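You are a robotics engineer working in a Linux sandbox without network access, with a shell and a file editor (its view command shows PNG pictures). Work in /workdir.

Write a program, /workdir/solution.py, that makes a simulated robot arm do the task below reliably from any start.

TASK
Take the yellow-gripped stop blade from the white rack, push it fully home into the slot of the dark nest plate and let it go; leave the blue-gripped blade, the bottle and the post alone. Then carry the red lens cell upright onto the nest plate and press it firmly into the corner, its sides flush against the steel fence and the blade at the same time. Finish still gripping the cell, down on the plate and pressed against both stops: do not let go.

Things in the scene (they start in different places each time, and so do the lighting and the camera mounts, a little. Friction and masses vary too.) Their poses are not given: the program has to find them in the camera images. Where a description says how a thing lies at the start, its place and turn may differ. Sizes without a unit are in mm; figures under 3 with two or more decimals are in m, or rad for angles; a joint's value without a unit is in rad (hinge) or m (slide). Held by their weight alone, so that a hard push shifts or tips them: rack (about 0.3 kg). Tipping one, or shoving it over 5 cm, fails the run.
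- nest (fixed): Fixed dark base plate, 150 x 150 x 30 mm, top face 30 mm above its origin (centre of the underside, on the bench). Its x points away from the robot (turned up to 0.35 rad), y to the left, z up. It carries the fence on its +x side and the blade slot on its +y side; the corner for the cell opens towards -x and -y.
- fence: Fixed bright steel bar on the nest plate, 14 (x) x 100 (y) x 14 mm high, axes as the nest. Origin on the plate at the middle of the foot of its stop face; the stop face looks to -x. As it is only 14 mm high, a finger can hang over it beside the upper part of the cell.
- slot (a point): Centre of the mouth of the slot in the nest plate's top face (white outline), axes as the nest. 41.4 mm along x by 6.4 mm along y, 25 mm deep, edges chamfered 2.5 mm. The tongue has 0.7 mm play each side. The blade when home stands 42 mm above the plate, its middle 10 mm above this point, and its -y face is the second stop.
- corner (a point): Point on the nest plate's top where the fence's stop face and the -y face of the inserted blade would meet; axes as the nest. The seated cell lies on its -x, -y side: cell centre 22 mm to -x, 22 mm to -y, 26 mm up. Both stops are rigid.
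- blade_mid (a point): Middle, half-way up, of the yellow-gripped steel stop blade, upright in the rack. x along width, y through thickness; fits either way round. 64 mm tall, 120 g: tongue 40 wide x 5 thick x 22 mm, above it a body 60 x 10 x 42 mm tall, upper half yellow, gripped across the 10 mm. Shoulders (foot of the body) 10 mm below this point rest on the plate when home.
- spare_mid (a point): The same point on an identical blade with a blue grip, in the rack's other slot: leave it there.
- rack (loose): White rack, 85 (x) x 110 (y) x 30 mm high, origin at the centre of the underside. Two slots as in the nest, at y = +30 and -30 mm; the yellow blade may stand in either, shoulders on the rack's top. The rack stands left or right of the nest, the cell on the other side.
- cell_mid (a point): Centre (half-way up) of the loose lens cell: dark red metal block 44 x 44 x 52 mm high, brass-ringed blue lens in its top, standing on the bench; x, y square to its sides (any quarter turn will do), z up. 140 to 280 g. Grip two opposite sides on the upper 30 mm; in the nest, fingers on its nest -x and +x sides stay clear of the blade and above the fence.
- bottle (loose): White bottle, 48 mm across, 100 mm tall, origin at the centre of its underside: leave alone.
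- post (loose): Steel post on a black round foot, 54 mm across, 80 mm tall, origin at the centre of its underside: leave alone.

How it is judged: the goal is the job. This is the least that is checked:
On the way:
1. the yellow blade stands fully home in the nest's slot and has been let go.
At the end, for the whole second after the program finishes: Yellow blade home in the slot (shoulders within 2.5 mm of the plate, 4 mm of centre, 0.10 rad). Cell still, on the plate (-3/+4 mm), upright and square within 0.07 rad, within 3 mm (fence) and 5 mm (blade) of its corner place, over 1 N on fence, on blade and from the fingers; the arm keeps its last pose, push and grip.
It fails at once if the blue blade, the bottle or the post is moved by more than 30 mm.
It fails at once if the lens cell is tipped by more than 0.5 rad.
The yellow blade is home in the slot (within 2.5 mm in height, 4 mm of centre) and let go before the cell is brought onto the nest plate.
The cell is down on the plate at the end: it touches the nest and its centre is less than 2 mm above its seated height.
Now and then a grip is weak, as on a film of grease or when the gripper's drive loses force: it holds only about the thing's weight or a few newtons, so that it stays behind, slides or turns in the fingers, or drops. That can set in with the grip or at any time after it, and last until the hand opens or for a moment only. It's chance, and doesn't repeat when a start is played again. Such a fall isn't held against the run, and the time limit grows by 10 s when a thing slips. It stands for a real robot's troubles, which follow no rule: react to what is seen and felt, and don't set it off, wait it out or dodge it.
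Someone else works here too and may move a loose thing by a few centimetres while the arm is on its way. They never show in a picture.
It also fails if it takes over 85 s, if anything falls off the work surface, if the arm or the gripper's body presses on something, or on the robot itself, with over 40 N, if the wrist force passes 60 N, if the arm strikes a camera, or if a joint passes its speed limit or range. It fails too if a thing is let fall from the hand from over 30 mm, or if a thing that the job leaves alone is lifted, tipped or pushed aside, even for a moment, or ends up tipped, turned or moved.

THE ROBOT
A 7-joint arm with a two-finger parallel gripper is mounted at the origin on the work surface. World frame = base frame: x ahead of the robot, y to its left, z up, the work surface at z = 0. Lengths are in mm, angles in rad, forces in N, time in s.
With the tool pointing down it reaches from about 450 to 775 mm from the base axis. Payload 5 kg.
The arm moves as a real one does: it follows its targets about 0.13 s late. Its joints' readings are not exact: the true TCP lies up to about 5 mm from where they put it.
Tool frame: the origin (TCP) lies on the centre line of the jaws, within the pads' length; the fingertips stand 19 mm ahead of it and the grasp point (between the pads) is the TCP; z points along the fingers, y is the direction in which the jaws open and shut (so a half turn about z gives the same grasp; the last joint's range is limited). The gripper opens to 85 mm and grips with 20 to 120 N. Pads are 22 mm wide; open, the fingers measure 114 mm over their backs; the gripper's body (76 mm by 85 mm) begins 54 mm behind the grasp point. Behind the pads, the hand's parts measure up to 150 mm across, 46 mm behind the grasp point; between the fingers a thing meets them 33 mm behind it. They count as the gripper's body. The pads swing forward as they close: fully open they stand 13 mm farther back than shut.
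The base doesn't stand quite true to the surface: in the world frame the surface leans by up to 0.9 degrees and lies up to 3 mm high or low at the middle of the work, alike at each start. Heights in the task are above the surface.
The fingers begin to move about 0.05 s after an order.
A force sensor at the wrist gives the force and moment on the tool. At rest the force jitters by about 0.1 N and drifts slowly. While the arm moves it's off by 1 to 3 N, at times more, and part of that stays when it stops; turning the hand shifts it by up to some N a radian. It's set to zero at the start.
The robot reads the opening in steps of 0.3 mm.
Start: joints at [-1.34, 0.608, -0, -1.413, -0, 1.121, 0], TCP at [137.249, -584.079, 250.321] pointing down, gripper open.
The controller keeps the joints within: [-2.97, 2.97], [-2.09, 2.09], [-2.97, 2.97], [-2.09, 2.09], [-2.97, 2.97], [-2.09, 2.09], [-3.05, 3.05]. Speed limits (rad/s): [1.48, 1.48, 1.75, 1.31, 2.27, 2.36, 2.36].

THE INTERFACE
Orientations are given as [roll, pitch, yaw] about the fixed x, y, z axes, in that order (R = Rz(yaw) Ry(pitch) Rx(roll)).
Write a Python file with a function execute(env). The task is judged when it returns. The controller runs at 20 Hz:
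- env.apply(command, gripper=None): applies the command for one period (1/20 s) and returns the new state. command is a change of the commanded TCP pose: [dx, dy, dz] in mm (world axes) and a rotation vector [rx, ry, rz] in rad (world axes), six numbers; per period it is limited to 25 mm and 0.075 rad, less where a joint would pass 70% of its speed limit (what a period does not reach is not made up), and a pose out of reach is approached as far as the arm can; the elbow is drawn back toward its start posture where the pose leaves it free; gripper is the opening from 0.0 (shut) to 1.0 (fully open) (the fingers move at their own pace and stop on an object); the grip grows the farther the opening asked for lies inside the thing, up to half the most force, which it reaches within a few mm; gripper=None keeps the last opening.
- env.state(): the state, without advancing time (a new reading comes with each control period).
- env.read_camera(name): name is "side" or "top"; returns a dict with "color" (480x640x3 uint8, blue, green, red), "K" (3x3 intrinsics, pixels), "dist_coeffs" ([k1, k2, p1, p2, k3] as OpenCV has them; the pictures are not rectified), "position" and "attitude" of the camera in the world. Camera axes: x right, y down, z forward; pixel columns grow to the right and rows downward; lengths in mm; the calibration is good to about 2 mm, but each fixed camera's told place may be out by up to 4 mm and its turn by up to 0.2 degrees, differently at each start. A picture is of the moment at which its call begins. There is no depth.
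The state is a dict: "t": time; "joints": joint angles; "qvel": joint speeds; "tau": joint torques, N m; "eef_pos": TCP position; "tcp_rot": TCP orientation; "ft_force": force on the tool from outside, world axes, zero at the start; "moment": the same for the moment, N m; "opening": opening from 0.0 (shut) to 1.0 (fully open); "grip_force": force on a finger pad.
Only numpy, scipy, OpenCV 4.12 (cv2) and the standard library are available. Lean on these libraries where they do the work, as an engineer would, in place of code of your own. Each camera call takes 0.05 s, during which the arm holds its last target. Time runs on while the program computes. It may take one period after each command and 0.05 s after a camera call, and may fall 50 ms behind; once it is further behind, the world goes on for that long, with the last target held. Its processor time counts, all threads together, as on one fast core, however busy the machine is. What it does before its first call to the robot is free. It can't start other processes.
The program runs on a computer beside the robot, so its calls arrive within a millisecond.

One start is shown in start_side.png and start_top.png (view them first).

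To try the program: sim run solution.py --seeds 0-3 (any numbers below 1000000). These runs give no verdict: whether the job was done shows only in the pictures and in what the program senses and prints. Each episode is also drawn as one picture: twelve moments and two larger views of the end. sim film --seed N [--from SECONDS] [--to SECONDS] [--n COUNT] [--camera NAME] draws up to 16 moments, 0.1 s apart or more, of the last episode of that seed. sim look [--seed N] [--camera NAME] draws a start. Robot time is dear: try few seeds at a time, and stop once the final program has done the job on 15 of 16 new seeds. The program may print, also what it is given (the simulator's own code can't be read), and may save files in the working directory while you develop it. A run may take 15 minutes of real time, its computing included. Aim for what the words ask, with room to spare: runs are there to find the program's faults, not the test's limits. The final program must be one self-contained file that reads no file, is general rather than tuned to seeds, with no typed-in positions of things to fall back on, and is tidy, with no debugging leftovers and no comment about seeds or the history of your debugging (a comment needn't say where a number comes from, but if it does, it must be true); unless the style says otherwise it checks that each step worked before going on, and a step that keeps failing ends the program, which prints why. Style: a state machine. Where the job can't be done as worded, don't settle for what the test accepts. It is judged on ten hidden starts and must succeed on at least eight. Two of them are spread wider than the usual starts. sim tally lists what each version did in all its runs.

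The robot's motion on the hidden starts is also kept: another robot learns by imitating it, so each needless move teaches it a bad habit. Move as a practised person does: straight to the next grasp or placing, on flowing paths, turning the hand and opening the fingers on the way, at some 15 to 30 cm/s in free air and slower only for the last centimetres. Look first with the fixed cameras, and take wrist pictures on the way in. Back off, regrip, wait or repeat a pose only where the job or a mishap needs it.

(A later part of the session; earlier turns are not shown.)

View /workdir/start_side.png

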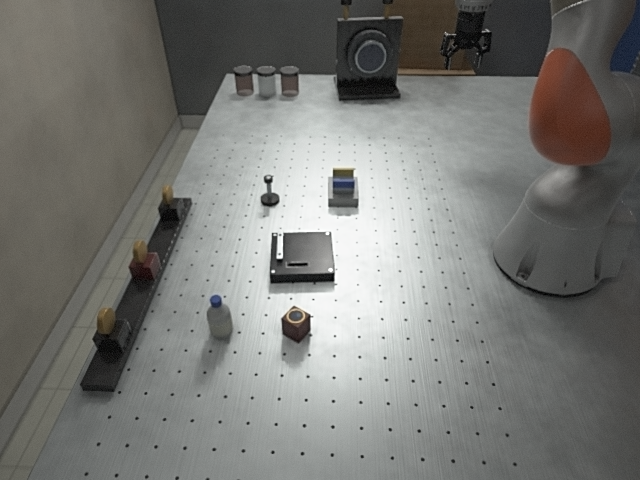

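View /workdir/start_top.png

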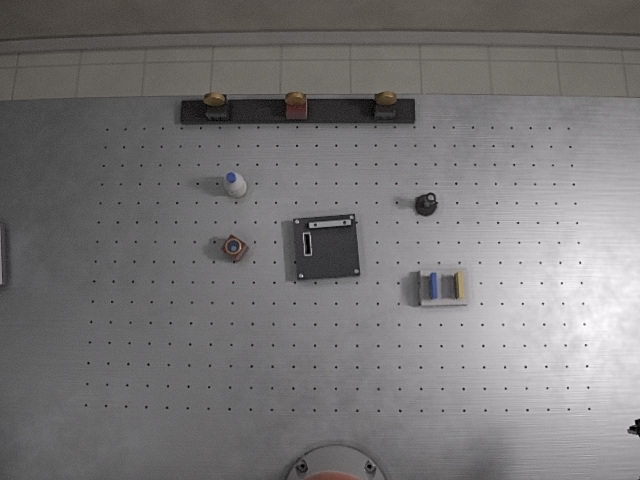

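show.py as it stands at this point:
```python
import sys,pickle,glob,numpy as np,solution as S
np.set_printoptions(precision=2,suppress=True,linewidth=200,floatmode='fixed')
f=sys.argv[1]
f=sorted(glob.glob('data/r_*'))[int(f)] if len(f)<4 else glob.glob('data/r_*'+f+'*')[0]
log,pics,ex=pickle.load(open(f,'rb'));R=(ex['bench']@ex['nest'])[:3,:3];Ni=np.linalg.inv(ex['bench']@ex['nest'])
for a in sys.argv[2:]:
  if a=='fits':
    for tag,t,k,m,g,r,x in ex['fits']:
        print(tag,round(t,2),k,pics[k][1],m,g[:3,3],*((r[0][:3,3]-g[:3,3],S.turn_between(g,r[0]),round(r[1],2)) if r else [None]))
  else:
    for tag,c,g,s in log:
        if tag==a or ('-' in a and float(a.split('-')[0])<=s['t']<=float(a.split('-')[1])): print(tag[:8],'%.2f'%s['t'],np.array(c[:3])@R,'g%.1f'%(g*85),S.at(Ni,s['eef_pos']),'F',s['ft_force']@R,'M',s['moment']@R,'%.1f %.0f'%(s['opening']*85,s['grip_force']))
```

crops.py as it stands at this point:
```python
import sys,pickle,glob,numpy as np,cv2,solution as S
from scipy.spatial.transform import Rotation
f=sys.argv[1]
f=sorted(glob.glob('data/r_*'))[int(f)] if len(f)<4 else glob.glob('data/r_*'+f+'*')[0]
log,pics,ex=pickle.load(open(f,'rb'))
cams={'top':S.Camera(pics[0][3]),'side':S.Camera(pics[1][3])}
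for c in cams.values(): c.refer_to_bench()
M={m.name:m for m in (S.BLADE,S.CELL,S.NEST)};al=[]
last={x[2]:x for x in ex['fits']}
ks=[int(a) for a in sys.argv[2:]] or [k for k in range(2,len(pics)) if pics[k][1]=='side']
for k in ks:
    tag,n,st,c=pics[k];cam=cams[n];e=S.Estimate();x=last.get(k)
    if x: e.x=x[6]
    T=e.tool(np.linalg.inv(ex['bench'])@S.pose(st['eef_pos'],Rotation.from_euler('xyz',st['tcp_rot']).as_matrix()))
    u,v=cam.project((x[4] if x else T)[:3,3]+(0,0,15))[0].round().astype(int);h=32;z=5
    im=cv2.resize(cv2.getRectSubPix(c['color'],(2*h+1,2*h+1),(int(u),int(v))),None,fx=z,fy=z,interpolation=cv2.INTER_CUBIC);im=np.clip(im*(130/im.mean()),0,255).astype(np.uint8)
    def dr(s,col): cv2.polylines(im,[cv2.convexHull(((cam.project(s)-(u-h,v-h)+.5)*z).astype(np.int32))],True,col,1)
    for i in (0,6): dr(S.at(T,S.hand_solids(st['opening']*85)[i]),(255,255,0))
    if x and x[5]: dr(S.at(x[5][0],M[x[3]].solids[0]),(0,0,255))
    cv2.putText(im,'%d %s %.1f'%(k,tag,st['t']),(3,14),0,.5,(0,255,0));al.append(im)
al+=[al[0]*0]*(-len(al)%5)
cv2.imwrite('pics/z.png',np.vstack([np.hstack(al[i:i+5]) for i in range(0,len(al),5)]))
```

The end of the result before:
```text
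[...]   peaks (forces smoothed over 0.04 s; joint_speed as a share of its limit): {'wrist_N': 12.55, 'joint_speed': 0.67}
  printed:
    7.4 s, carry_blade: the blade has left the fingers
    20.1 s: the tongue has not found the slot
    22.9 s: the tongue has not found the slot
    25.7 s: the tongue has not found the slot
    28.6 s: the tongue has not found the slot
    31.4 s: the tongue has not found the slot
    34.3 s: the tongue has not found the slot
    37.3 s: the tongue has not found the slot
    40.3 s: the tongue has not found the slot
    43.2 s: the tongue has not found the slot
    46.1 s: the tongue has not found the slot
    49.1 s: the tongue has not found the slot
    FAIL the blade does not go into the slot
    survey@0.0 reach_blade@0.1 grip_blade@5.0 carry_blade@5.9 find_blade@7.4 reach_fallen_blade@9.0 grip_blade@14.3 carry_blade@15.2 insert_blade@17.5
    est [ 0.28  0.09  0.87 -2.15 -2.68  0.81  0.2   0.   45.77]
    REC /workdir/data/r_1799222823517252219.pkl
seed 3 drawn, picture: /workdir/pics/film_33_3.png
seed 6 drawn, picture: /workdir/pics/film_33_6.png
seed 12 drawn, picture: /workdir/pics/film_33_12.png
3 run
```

```bash
cd /workdir; cat > t7.py <<'E'
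import sys,pickle,glob,numpy as np,cv2,solution as S
np.set_printoptions(precision=2,suppress=True,linewidth=200,floatmode='fixed')
class E:
    def __init__(s,pics): s.pics=pics;s.k=0
    def read_camera(s,n): s.k+=1;return s.pics[s.k-1][3]
    def state(s): return s.pics[0][2]
rows=[]
for a in sys.argv[1:]:
    log,pics,ex=pickle.load(open(glob.glob('data/r_*'+a+'*')[0],'rb'));j=S.Job(E(pics));j.survey()
    for k,(tag,n,st,c) in enumerate(pics):
        if tag=='find_blade' and n=='top':
            j.arm.read(st);top=j.picture('top',c['color']);side=j.picture('side',pics[k+1][3]['color']);T=g=None
            try:
                g=S.find_grip(top,side,j.furniture());T=g@S.pose(-22*S.Z)
                if T[2,3]<34: T=S.lay_blade(g,top,j.first_look,j.furniture())
                print(a,st['t'],g[:3,3],'x',T[:3,0],'z',T[:3,2])
            except S.Failure as e: print(a,e)
            ctr=g[:3,3] if g is not None else j.nest[:3,3];o=[]
            for p in (top,side):
                u,v=p.camera.project(ctr)[0].round().astype(int);h=45;z=4
                im=cv2.resize(cv2.getRectSubPix(p.image,(2*h+1,2*h+1),(int(u),int(v))),None,fx=z,fy=z,interpolation=cv2.INTER_CUBIC);im=np.clip(im*(130/im.mean()),0,255).astype(np.uint8)
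                if T is not None:
                  for s in (S.box((0,0,11),(60,10,42)),S.box((0,0,-21),(40,5,22))):
                    for q in cv2.convexHull(((p.camera.project(S.at(T,s))-(u-h,v-h)+.5)*z).astype(np.int32))[:,0]: cv2.circle(im,tuple(q.tolist()),2,(0,0,255),-1)
                o.append(im)
            rows.append(np.hstack(o))
rows+=[rows[0]*0]*(-len(rows)%2)
cv2.imwrite('pics/z.png',np.vstack([np.hstack(rows[i:i+2]) for i in range(0,len(rows),2)]))
E
python3 t7.py 811438 802049 823517
```

View /workdir/pics/z.png

View /workdir/pics/film_33_12.png

```text
811438 7.0917 [ 478.92 -172.10   15.15] x [ 0.99 -0.04  0.09] z [ 0.00 -0.92 -0.40]
811438 21.1917 [483.94  -2.91  39.80] x [ 0.94 -0.35  0.01] z [-0.34 -0.91  0.25]
811438 the blade is not in sight
802049 7.0667 [480.03 -65.58  19.83] x [ 1.00  0.04 -0.02] z [-0.03  0.94  0.34]
802049 15.2167 [479.69 -65.26  20.00] x [ 1.00  0.02 -0.02] z [-0.01  0.94  0.34]
802049 the blade's pose is unclear
823517 9.0083 [558.78 127.38   3.68] x [ 1.00  0.08 -0.01] z [ 0.08 -1.00 -0.05]
```

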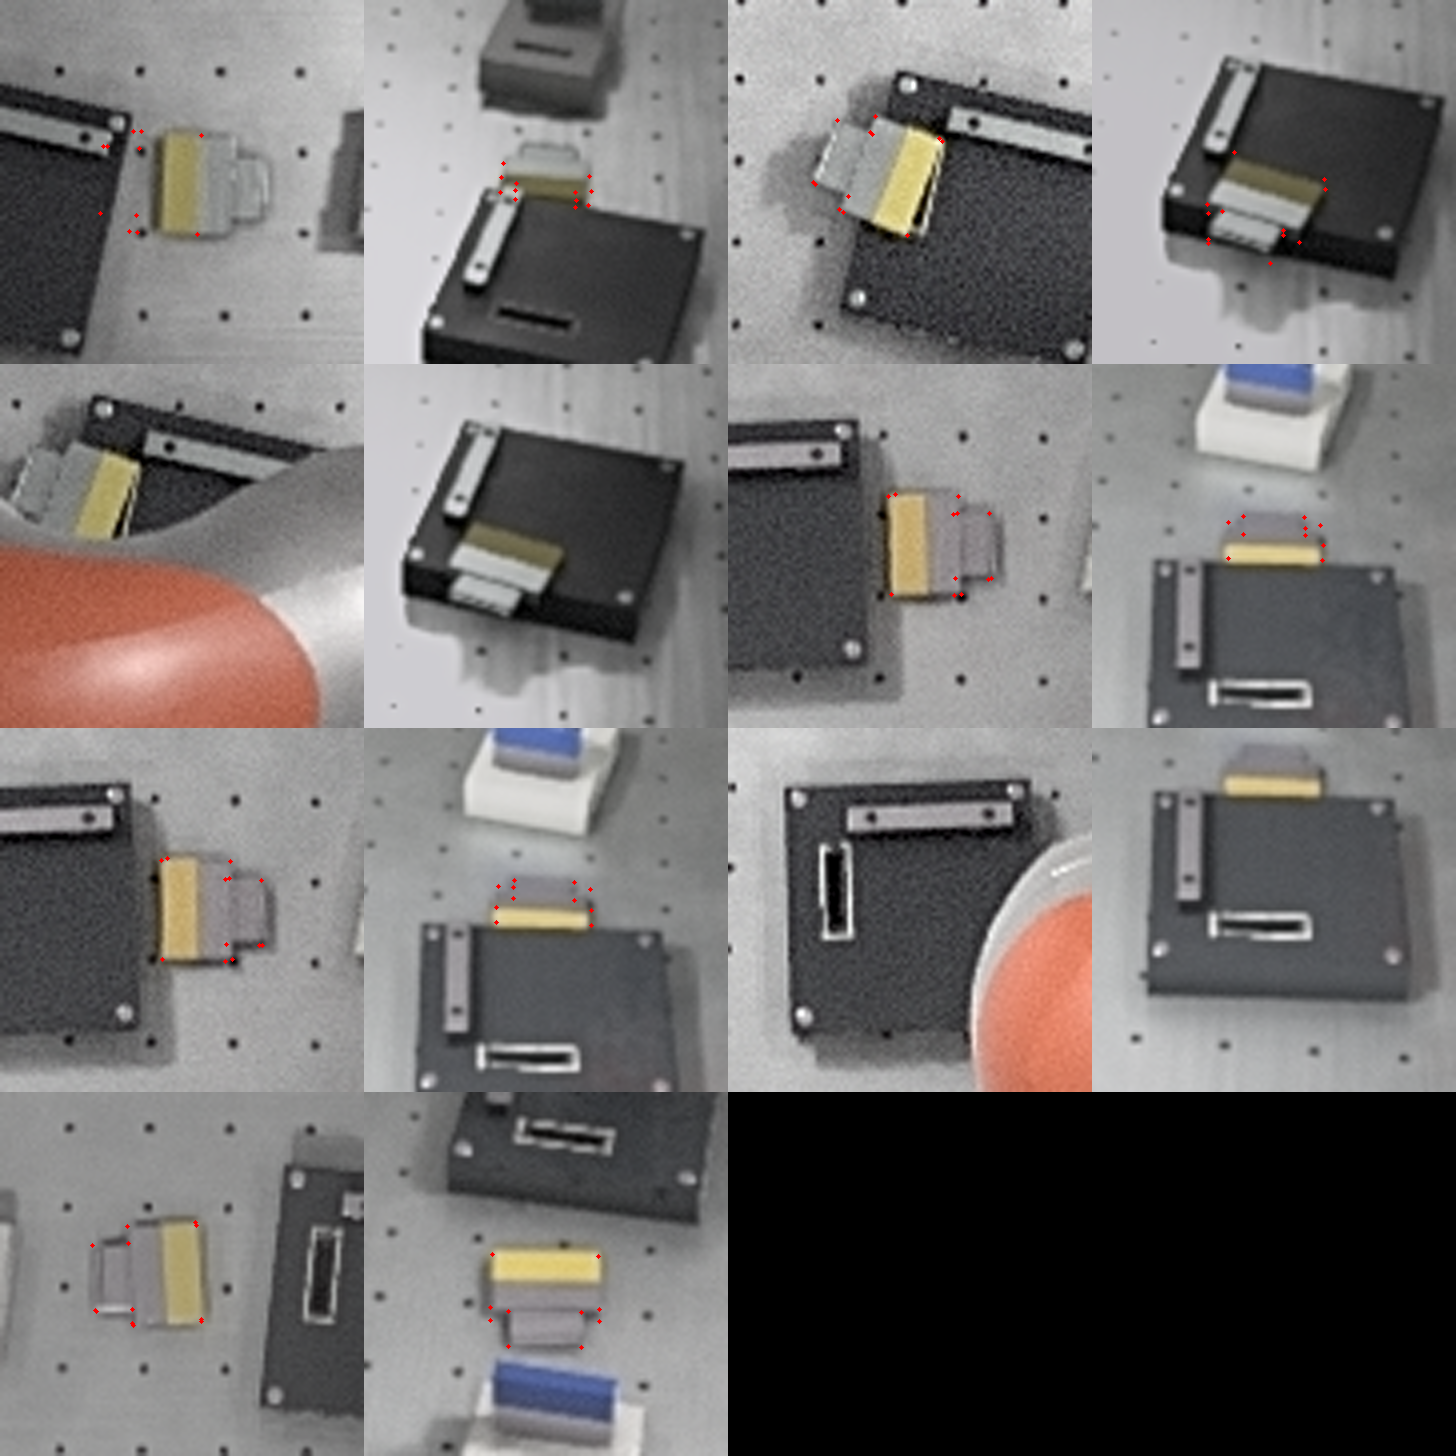

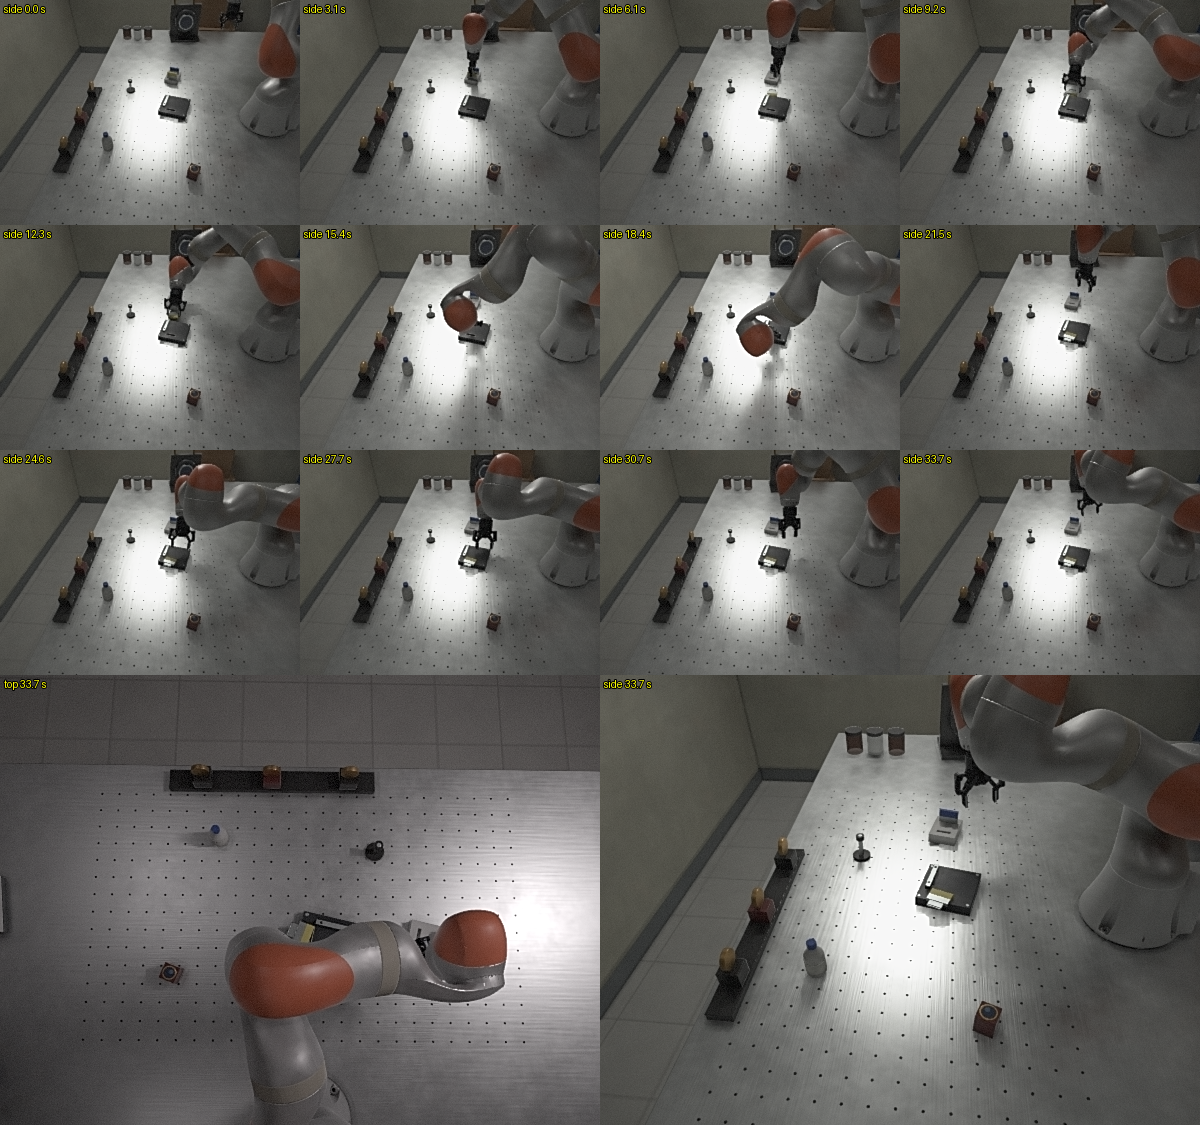

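```bash
cd /workdir; python3 show.py 823517 13.3-15.4 18.0-20.2| cut -c1-160 | awk 'NR%2==0'; python3 show.py 823517 fits | tail -22; python3 crops.py 823517 $(python3 show.py 823517 fits | tail -17 | head -10| awk '{print $3}'); python3 - <<'E'
import pickle,glob,numpy as np
np.set_printoptions(precision=2,suppress=True)
for a in ('823517','811438'):
  log,pics,ex=pickle.load(open(glob.glob('data/r_*'+a+'*')[0],'rb'))
  for (t,c,g,s),n in zip(log,log[1:]):
    if n[0]!=t: print(t,s['joints'],s['tcp_rot'])
E
```

View /workdir/pics/z.png

```text
reach_fa 13.36 [-0.00 -0.00 -0.40] g78.0 [  8.99 129.11  18.24] F [-0.77 -1.27 -0.31] M [-0.82 -0.09 -0.02] 78.0 0
reach_fa 13.46 [-0.00 -0.00 -0.40] g78.0 [  8.99 129.12  17.44] F [-0.74 -0.96 -0.66] M [-0.82 -0.09 -0.01] 78.0 0
reach_fa 13.56 [-0.00 -0.00 -0.40] g78.0 [  9.00 129.11  16.64] F [-0.60 -1.32 -0.41] M [-0.84 -0.10 -0.03] 78.0 0
reach_fa 13.66 [-0.00 -0.00 -0.40] g78.0 [  8.98 129.12  15.84] F [-0.90 -1.41 -0.10] M [-0.83 -0.09 -0.03] 78.0 0
reach_fa 13.76 [-0.00 -0.00 -0.40] g78.0 [  8.98 129.11  15.03] F [-0.72 -1.21 -0.09] M [-0.82 -0.10 -0.02] 78.0 0
reach_fa 13.86 [-0.00 -0.00 -0.40] g78.0 [  8.99 129.11  14.23] F [-0.69 -1.37  0.00] M [-0.83 -0.10 -0.02] 78.0 0
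reach_fa 13.96 [-0.00  0.00  0.86] g78.0 [  9.06 129.18  13.69] F [-2.22 -4.74 11.28] M [ 0.40 -0.09  0.14] 78.0 6
reach_fa 14.06 [-0.00  0.00  1.88] g78.0 [  9.00 129.12  14.28] F [-0.87 -1.12 -1.04] M [-0.85 -0.09 -0.02] 78.0 0
reach_fa 14.16 [0.00 0.00 0.00] g78.0 [  8.99 129.13  16.68] F [-0.74 -0.63  0.42] M [-0.80 -0.08 -0.01] 78.0 0
reach_fa 14.26 [0.00 0.00 0.00] g78.0 [  9.03 129.12  17.98] F [-0.89 -0.93 -0.12] M [-0.79 -0.09 -0.01] 78.0 0
grip_bla 14.36 [0.00 0.00 0.00] g76.8 [  9.00 129.12  18.28] F [-0.75 -0.91 -0.32] M [-0.81 -0.09 -0.01] 78.0 0
grip_bla 14.46 [0.00 0.00 0.00] g74.3 [  9.00 129.13  18.34] F [-0.82 -0.51 -0.37] M [-0.81 -0.09 -0.00] 75.7 0
grip_bla 14.56 [0.00 0.00 0.00] g71.9 [  8.99 129.13  18.35] F [-0.80 -0.74 -0.17] M [-0.81 -0.09 -0.01] 73.0 0
grip_bla 14.66 [0.00 0.00 0.00] g69.5 [  8.99 129.13  18.36] F [-0.90 -0.87 -0.41] M [-0.82 -0.09 -0.02] 70.7 0
grip_bla 14.76 [0.00 0.00 0.00] g67.1 [  8.99 129.12  18.35] F [-0.76 -0.75 -0.19] M [-0.81 -0.10 -0.01] 68.3 0
grip_bla 14.86 [0.00 0.00 0.00] g64.7 [  9.00 129.12  18.36] F [-0.74 -0.79 -0.16] M [-0.82 -0.10 -0.00] 65.9 0
grip_bla 14.96 [0.00 0.00 0.00] g62.3 [  8.99 129.13  18.36] F [-0.96 -0.75 -0.23] M [-0.81 -0.08 -0.01] 63.6 0
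grip_bla 15.06 [0.00 0.00 0.00] g59.9 [  9.00 129.12  18.36] F [-0.75 -0.84 -0.32] M [-0.81 -0.10 -0.01] 61.2 0
grip_bla 15.16 [0.00 0.00 0.00] g0.0 [  9.02 129.17  18.50] F [-0.78 -1.37  3.45] M [-0.46  0.08  0.06] 59.1 20
carry_bl 15.26 [ 0.00 -0.00  1.30] g0.0 [  9.06 129.27  18.76] F [-0.62 -2.04  8.06] M [0.21 0.18 0.04] 57.6 62
carry_bl 15.36 [-0.00 -0.00  4.33] g0.0 [  8.96 129.11  19.92] F [-0.85 -0.80 -2.50] M [-1.06 -0.14 -0.01] 57.6 64
insert_b 18.06 [-0.00  0.00 -0.58] g0.0 [11.23 81.01 94.26] F [-0.91 -1.14 -0.29] M [ 0.97 -0.01 -0.08] 57.3 64
insert_b 18.16 [-0.00 -0.00 -0.45] g0.0 [11.23 81.01 93.33] F [-0.89 -1.79 -0.70] M [ 0.97 -0.01 -0.09] 57.3 64
insert_b 18.26 [-0.00 -0.00 -0.45] g0.0 [11.22 81.01 92.37] F [-0.99 -1.22 -0.26] M [ 0.96 -0.02 -0.06] 57.3 64
insert_b 18.36 [-0.00 -0.00 -0.45] g0.0 [11.22 81.00 91.46] F [-1.33 -1.45 -0.25] M [ 0.96 -0.02 -0.08] 57.3 64
insert_b 18.46 [-0.00 -0.00 -0.45] g0.0 [11.22 81.01 90.56] F [-1.01 -1.10 -0.58] M [ 0.96 -0.01 -0.06] 57.3 64
insert_b 18.56 [-0.00 -0.00 -0.45] g0.0 [11.22 81.01 89.66] F [-0.54 -1.12 -0.40] M [ 0.96 -0.02 -0.07] 57.3 64
insert_b 18.66 [-0.00 -0.00 -0.45] g0.0 [11.23 81.01 88.76] F [-0.93 -1.31 -0.50] M [ 0.96 -0.01 -0.06] 57.3 64
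insert_b 18.76 [-0.00 -0.00 -0.45] g0.0 [11.23 81.01 87.86] F [-0.63 -1.28 -0.62] M [ 0.98 -0.02 -0.07] 57.3 64
insert_b 18.86 [-0.01  0.00  0.81] g0.0 [11.24 80.85 87.36] F [-2.71 -0.39 13.81] M [-1.10  0.18 -0.34] 57.6 65
insert_b 18.96 [-0.31 -0.05  0.07] g0.0 [11.21 80.85 87.46] F [-2.70 -0.50  9.40] M [-0.47  0.18 -0.32] 57.6 65
insert_b 19.06 [ 0.26 -0.35  0.02] g0.0 [11.08 80.84 87.52] F [-0.08 -0.61  6.29] M [ 0.00 -0.30  0.11] 57.6 65
insert_b 19.16 [ 0.62  0.34 -0.00] g0.0 [11.21 80.48 87.56] F [-1.76 -0.33  5.93] M [ 0.14  0.06 -0.17] 57.6 65
insert_b 19.26 [-0.36  0.86 -0.01] g0.0 [11.91 80.67 87.55] F [-1.69 -1.43  4.62] M [ 0.11  0.12 -0.22] 57.6 64
insert_b 19.36 [-0.94 -0.10 -0.02] g0.0 [11.89 81.76 87.51] F [ 0.20 -1.89  4.74] M [ 0.01 -0.20  0.03] 57.6 64
insert_b 19.46 [-0.23 -0.92 -0.01] g0.0 [10.79 82.15 87.50] F [ 0.60 -1.36  5.45] M [ 0.01 -0.31  0.11] 57.6 64
insert_b 19.56 [ 0.77 -0.56 -0.00] g0.0 [10.04 81.11 87.52] F [ 0.12 -0.48  6.57] M [ 0.04 -0.27  0.08] 57.6 65
insert_b 19.66 [0.80 0.50 0.01] g0.0 [10.59 80.00 87.54] F [-1.83 -0.62  6.56] M [ 0.01  0.13 -0.24] 57.6 65
insert_b 19.76 [-0.20  0.92  0.00] g0.0 [11.84 80.12 87.51] F [-1.74 -2.07  6.11] M [-0.07  0.15 -0.26] 57.6 65
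insert_b 19.86 [-0.94  0.16 -0.01] g0.0 [12.13 81.39 87.49] F [ 0.04 -2.11  5.06] M [-0.11 -0.17 -0.02] 57.6 64
insert_b 19.96 [-0.47 -0.81 -0.01] g0.0 [11.15 82.14 87.48] F [ 0.49 -1.15  5.89] M [-0.09 -0.33  0.13] 57.6 64
insert_b 20.06 [0.00 0.00 0.18] g0.0 [10.14 81.42 87.51] F [ 0.40 -0.08  6.20] M [-0.01 -0.34  0.16] 57.6 65
find_blade 9.01 12 side blade [558.22 126.96   8.00] [ 0.61  0.36 -4.36] [-0.00  0.01 -0.00] 0.98
find_blade 9.01 12 side blade [558.83 127.32   3.64] [-0.04  0.06  0.00] [ 0.00 -0.00  0.00] 0.97
find_blade 9.01 12 side blade [558.79 127.38   3.64] [-0.01 -0.00  0.04] [ 0.00 -0.00 -0.00] 0.98
carry_blade 15.46 13 side blade [556.91 149.12  11.84] [-1.75 -0.98  0.80] [0.00 0.00 0.00] 0.98
carry_blade 15.76 14 side blade [556.93 147.50  42.78] [ 5.55 -0.44  0.73] [0.00 0.00 0.00] 0.98
carry_blade 16.06 15 side blade [558.30 142.15  61.17] [-3.20 -0.26  0.06] [0.00 0.00 0.00] 0.97
carry_blade 16.36 16 side blade [557.71 129.63  69.60] [-1.97  0.44 -0.56] [0.00 0.00 0.00] 0.97
carry_blade 16.66 17 side blade [557.62 116.63  77.44] [-3.31  1.81 -2.08] [0.00 0.00 0.00] 0.99
carry_blade 16.91 18 side blade [556.17  90.77  70.81] [ 0.26  2.15 -2.28] [0.00 0.00 0.00] 0.99
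carry_blade 17.21 19 side blade [555.54  67.86  76.44] None
insert_blade 17.61 20 side blade [554.81  41.15  68.10] None
insert_blade 20.06 21 side blade [553.88  41.33  57.47] None
insert_blade 22.86 22 side blade [554.09  44.95  57.47] None
insert_blade 25.71 23 side blade [553.71  38.11  57.46] None
insert_blade 28.56 24 side blade [557.78  41.16  57.48] None
insert_blade 31.41 25 side blade [549.98  41.91  57.45] None
insert_blade 34.31 26 side blade [554.57  48.37  57.50] None
insert_blade 37.31 27 side blade [553.24  34.47  57.43] None
insert_blade 40.31 28 side blade [557.93  45.01  57.51] None
insert_blade 43.21 29 side blade [549.66  38.00  57.44] None
insert_blade 46.11 30 side blade [557.43  37.16  57.47] None
insert_blade 49.06 31 side blade [550.32  45.95  57.48] None
reach_blade [ 0.43  0.94  0.17 -1.36 -0.19  0.85  0.75] [ 3.14 -0.01 -0.1 ]
grip_blade [ 0.46  0.94  0.12 -1.36 -0.14  0.85  0.72] [ 3.14 -0.01 -0.1 ]
carry_blade [ 0.11  0.67  0.07 -1.62 -0.07  0.84  0.3 ] [ 3.14 -0.01 -0.09]
find_blade [-0.28  0.64 -0.08 -1.6   0.06  0.9   0.26] [-3.14 -0.01 -0.64]
reach_fallen_blade [-0.53  1.21  0.6  -1.5   0.3   0.79 -2.1 ] [ 3.14 -0.81  1.65]
grip_blade [-0.5   1.19  0.55 -1.5   0.36  0.81 -2.14] [ 3.14 -0.81  1.65]
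carry_blade [ 0.66  1.05 -0.35 -1.34 -0.4   1.23 -0.84] [3.14 0.8  1.48]
reach_blade [-0.68  0.84  0.17 -1.58 -0.18  0.73 -0.2 ] [-3.14 -0.   -0.24]
grip_blade [-0.65  0.84  0.12 -1.58 -0.13  0.73 -0.24] [-3.14 -0.01 -0.24]
carry_blade [-0.18  0.55  0.1  -1.86 -0.08  0.73  0.19] [-3.14 -0.01 -0.23]
find_blade [-0.66  0.52 -0.09 -1.81  0.07  0.81 -0.01] [-3.14 -0.   -0.78]
reach_fallen_blade [-0.91  1.24  0.28 -1.33  0.51  1.29  0.49] [-2.96  0.98 -1.46]
grip_blade [-0.93  1.24  0.29 -1.35  0.49  1.28  0.5 ] [-2.96  0.99 -1.46]
carry_blade [ 0.55  0.84 -0.41 -1.72 -0.37  0.96  2.24] [ 3.13 -0.67 -1.75]
insert_blade [ 0.65  1.12 -0.36 -1.48 -0.45  1.23  2.49] [-3.14 -0.97 -1.8 ]
find_blade [-0.44  0.52 -0.19 -1.81  0.16  0.81  1.63] [-3.14  0.02 -2.34]
reach_fallen_blade [ 0.03  1.02 -0.79 -1.86  1.09  1.29  2.61] [ 2.84 -0.44  2.34]
grip_blade [-0.14  0.9  -0.55 -1.86  0.93  1.13  2.72] [ 2.84 -0.44  2.34]
```

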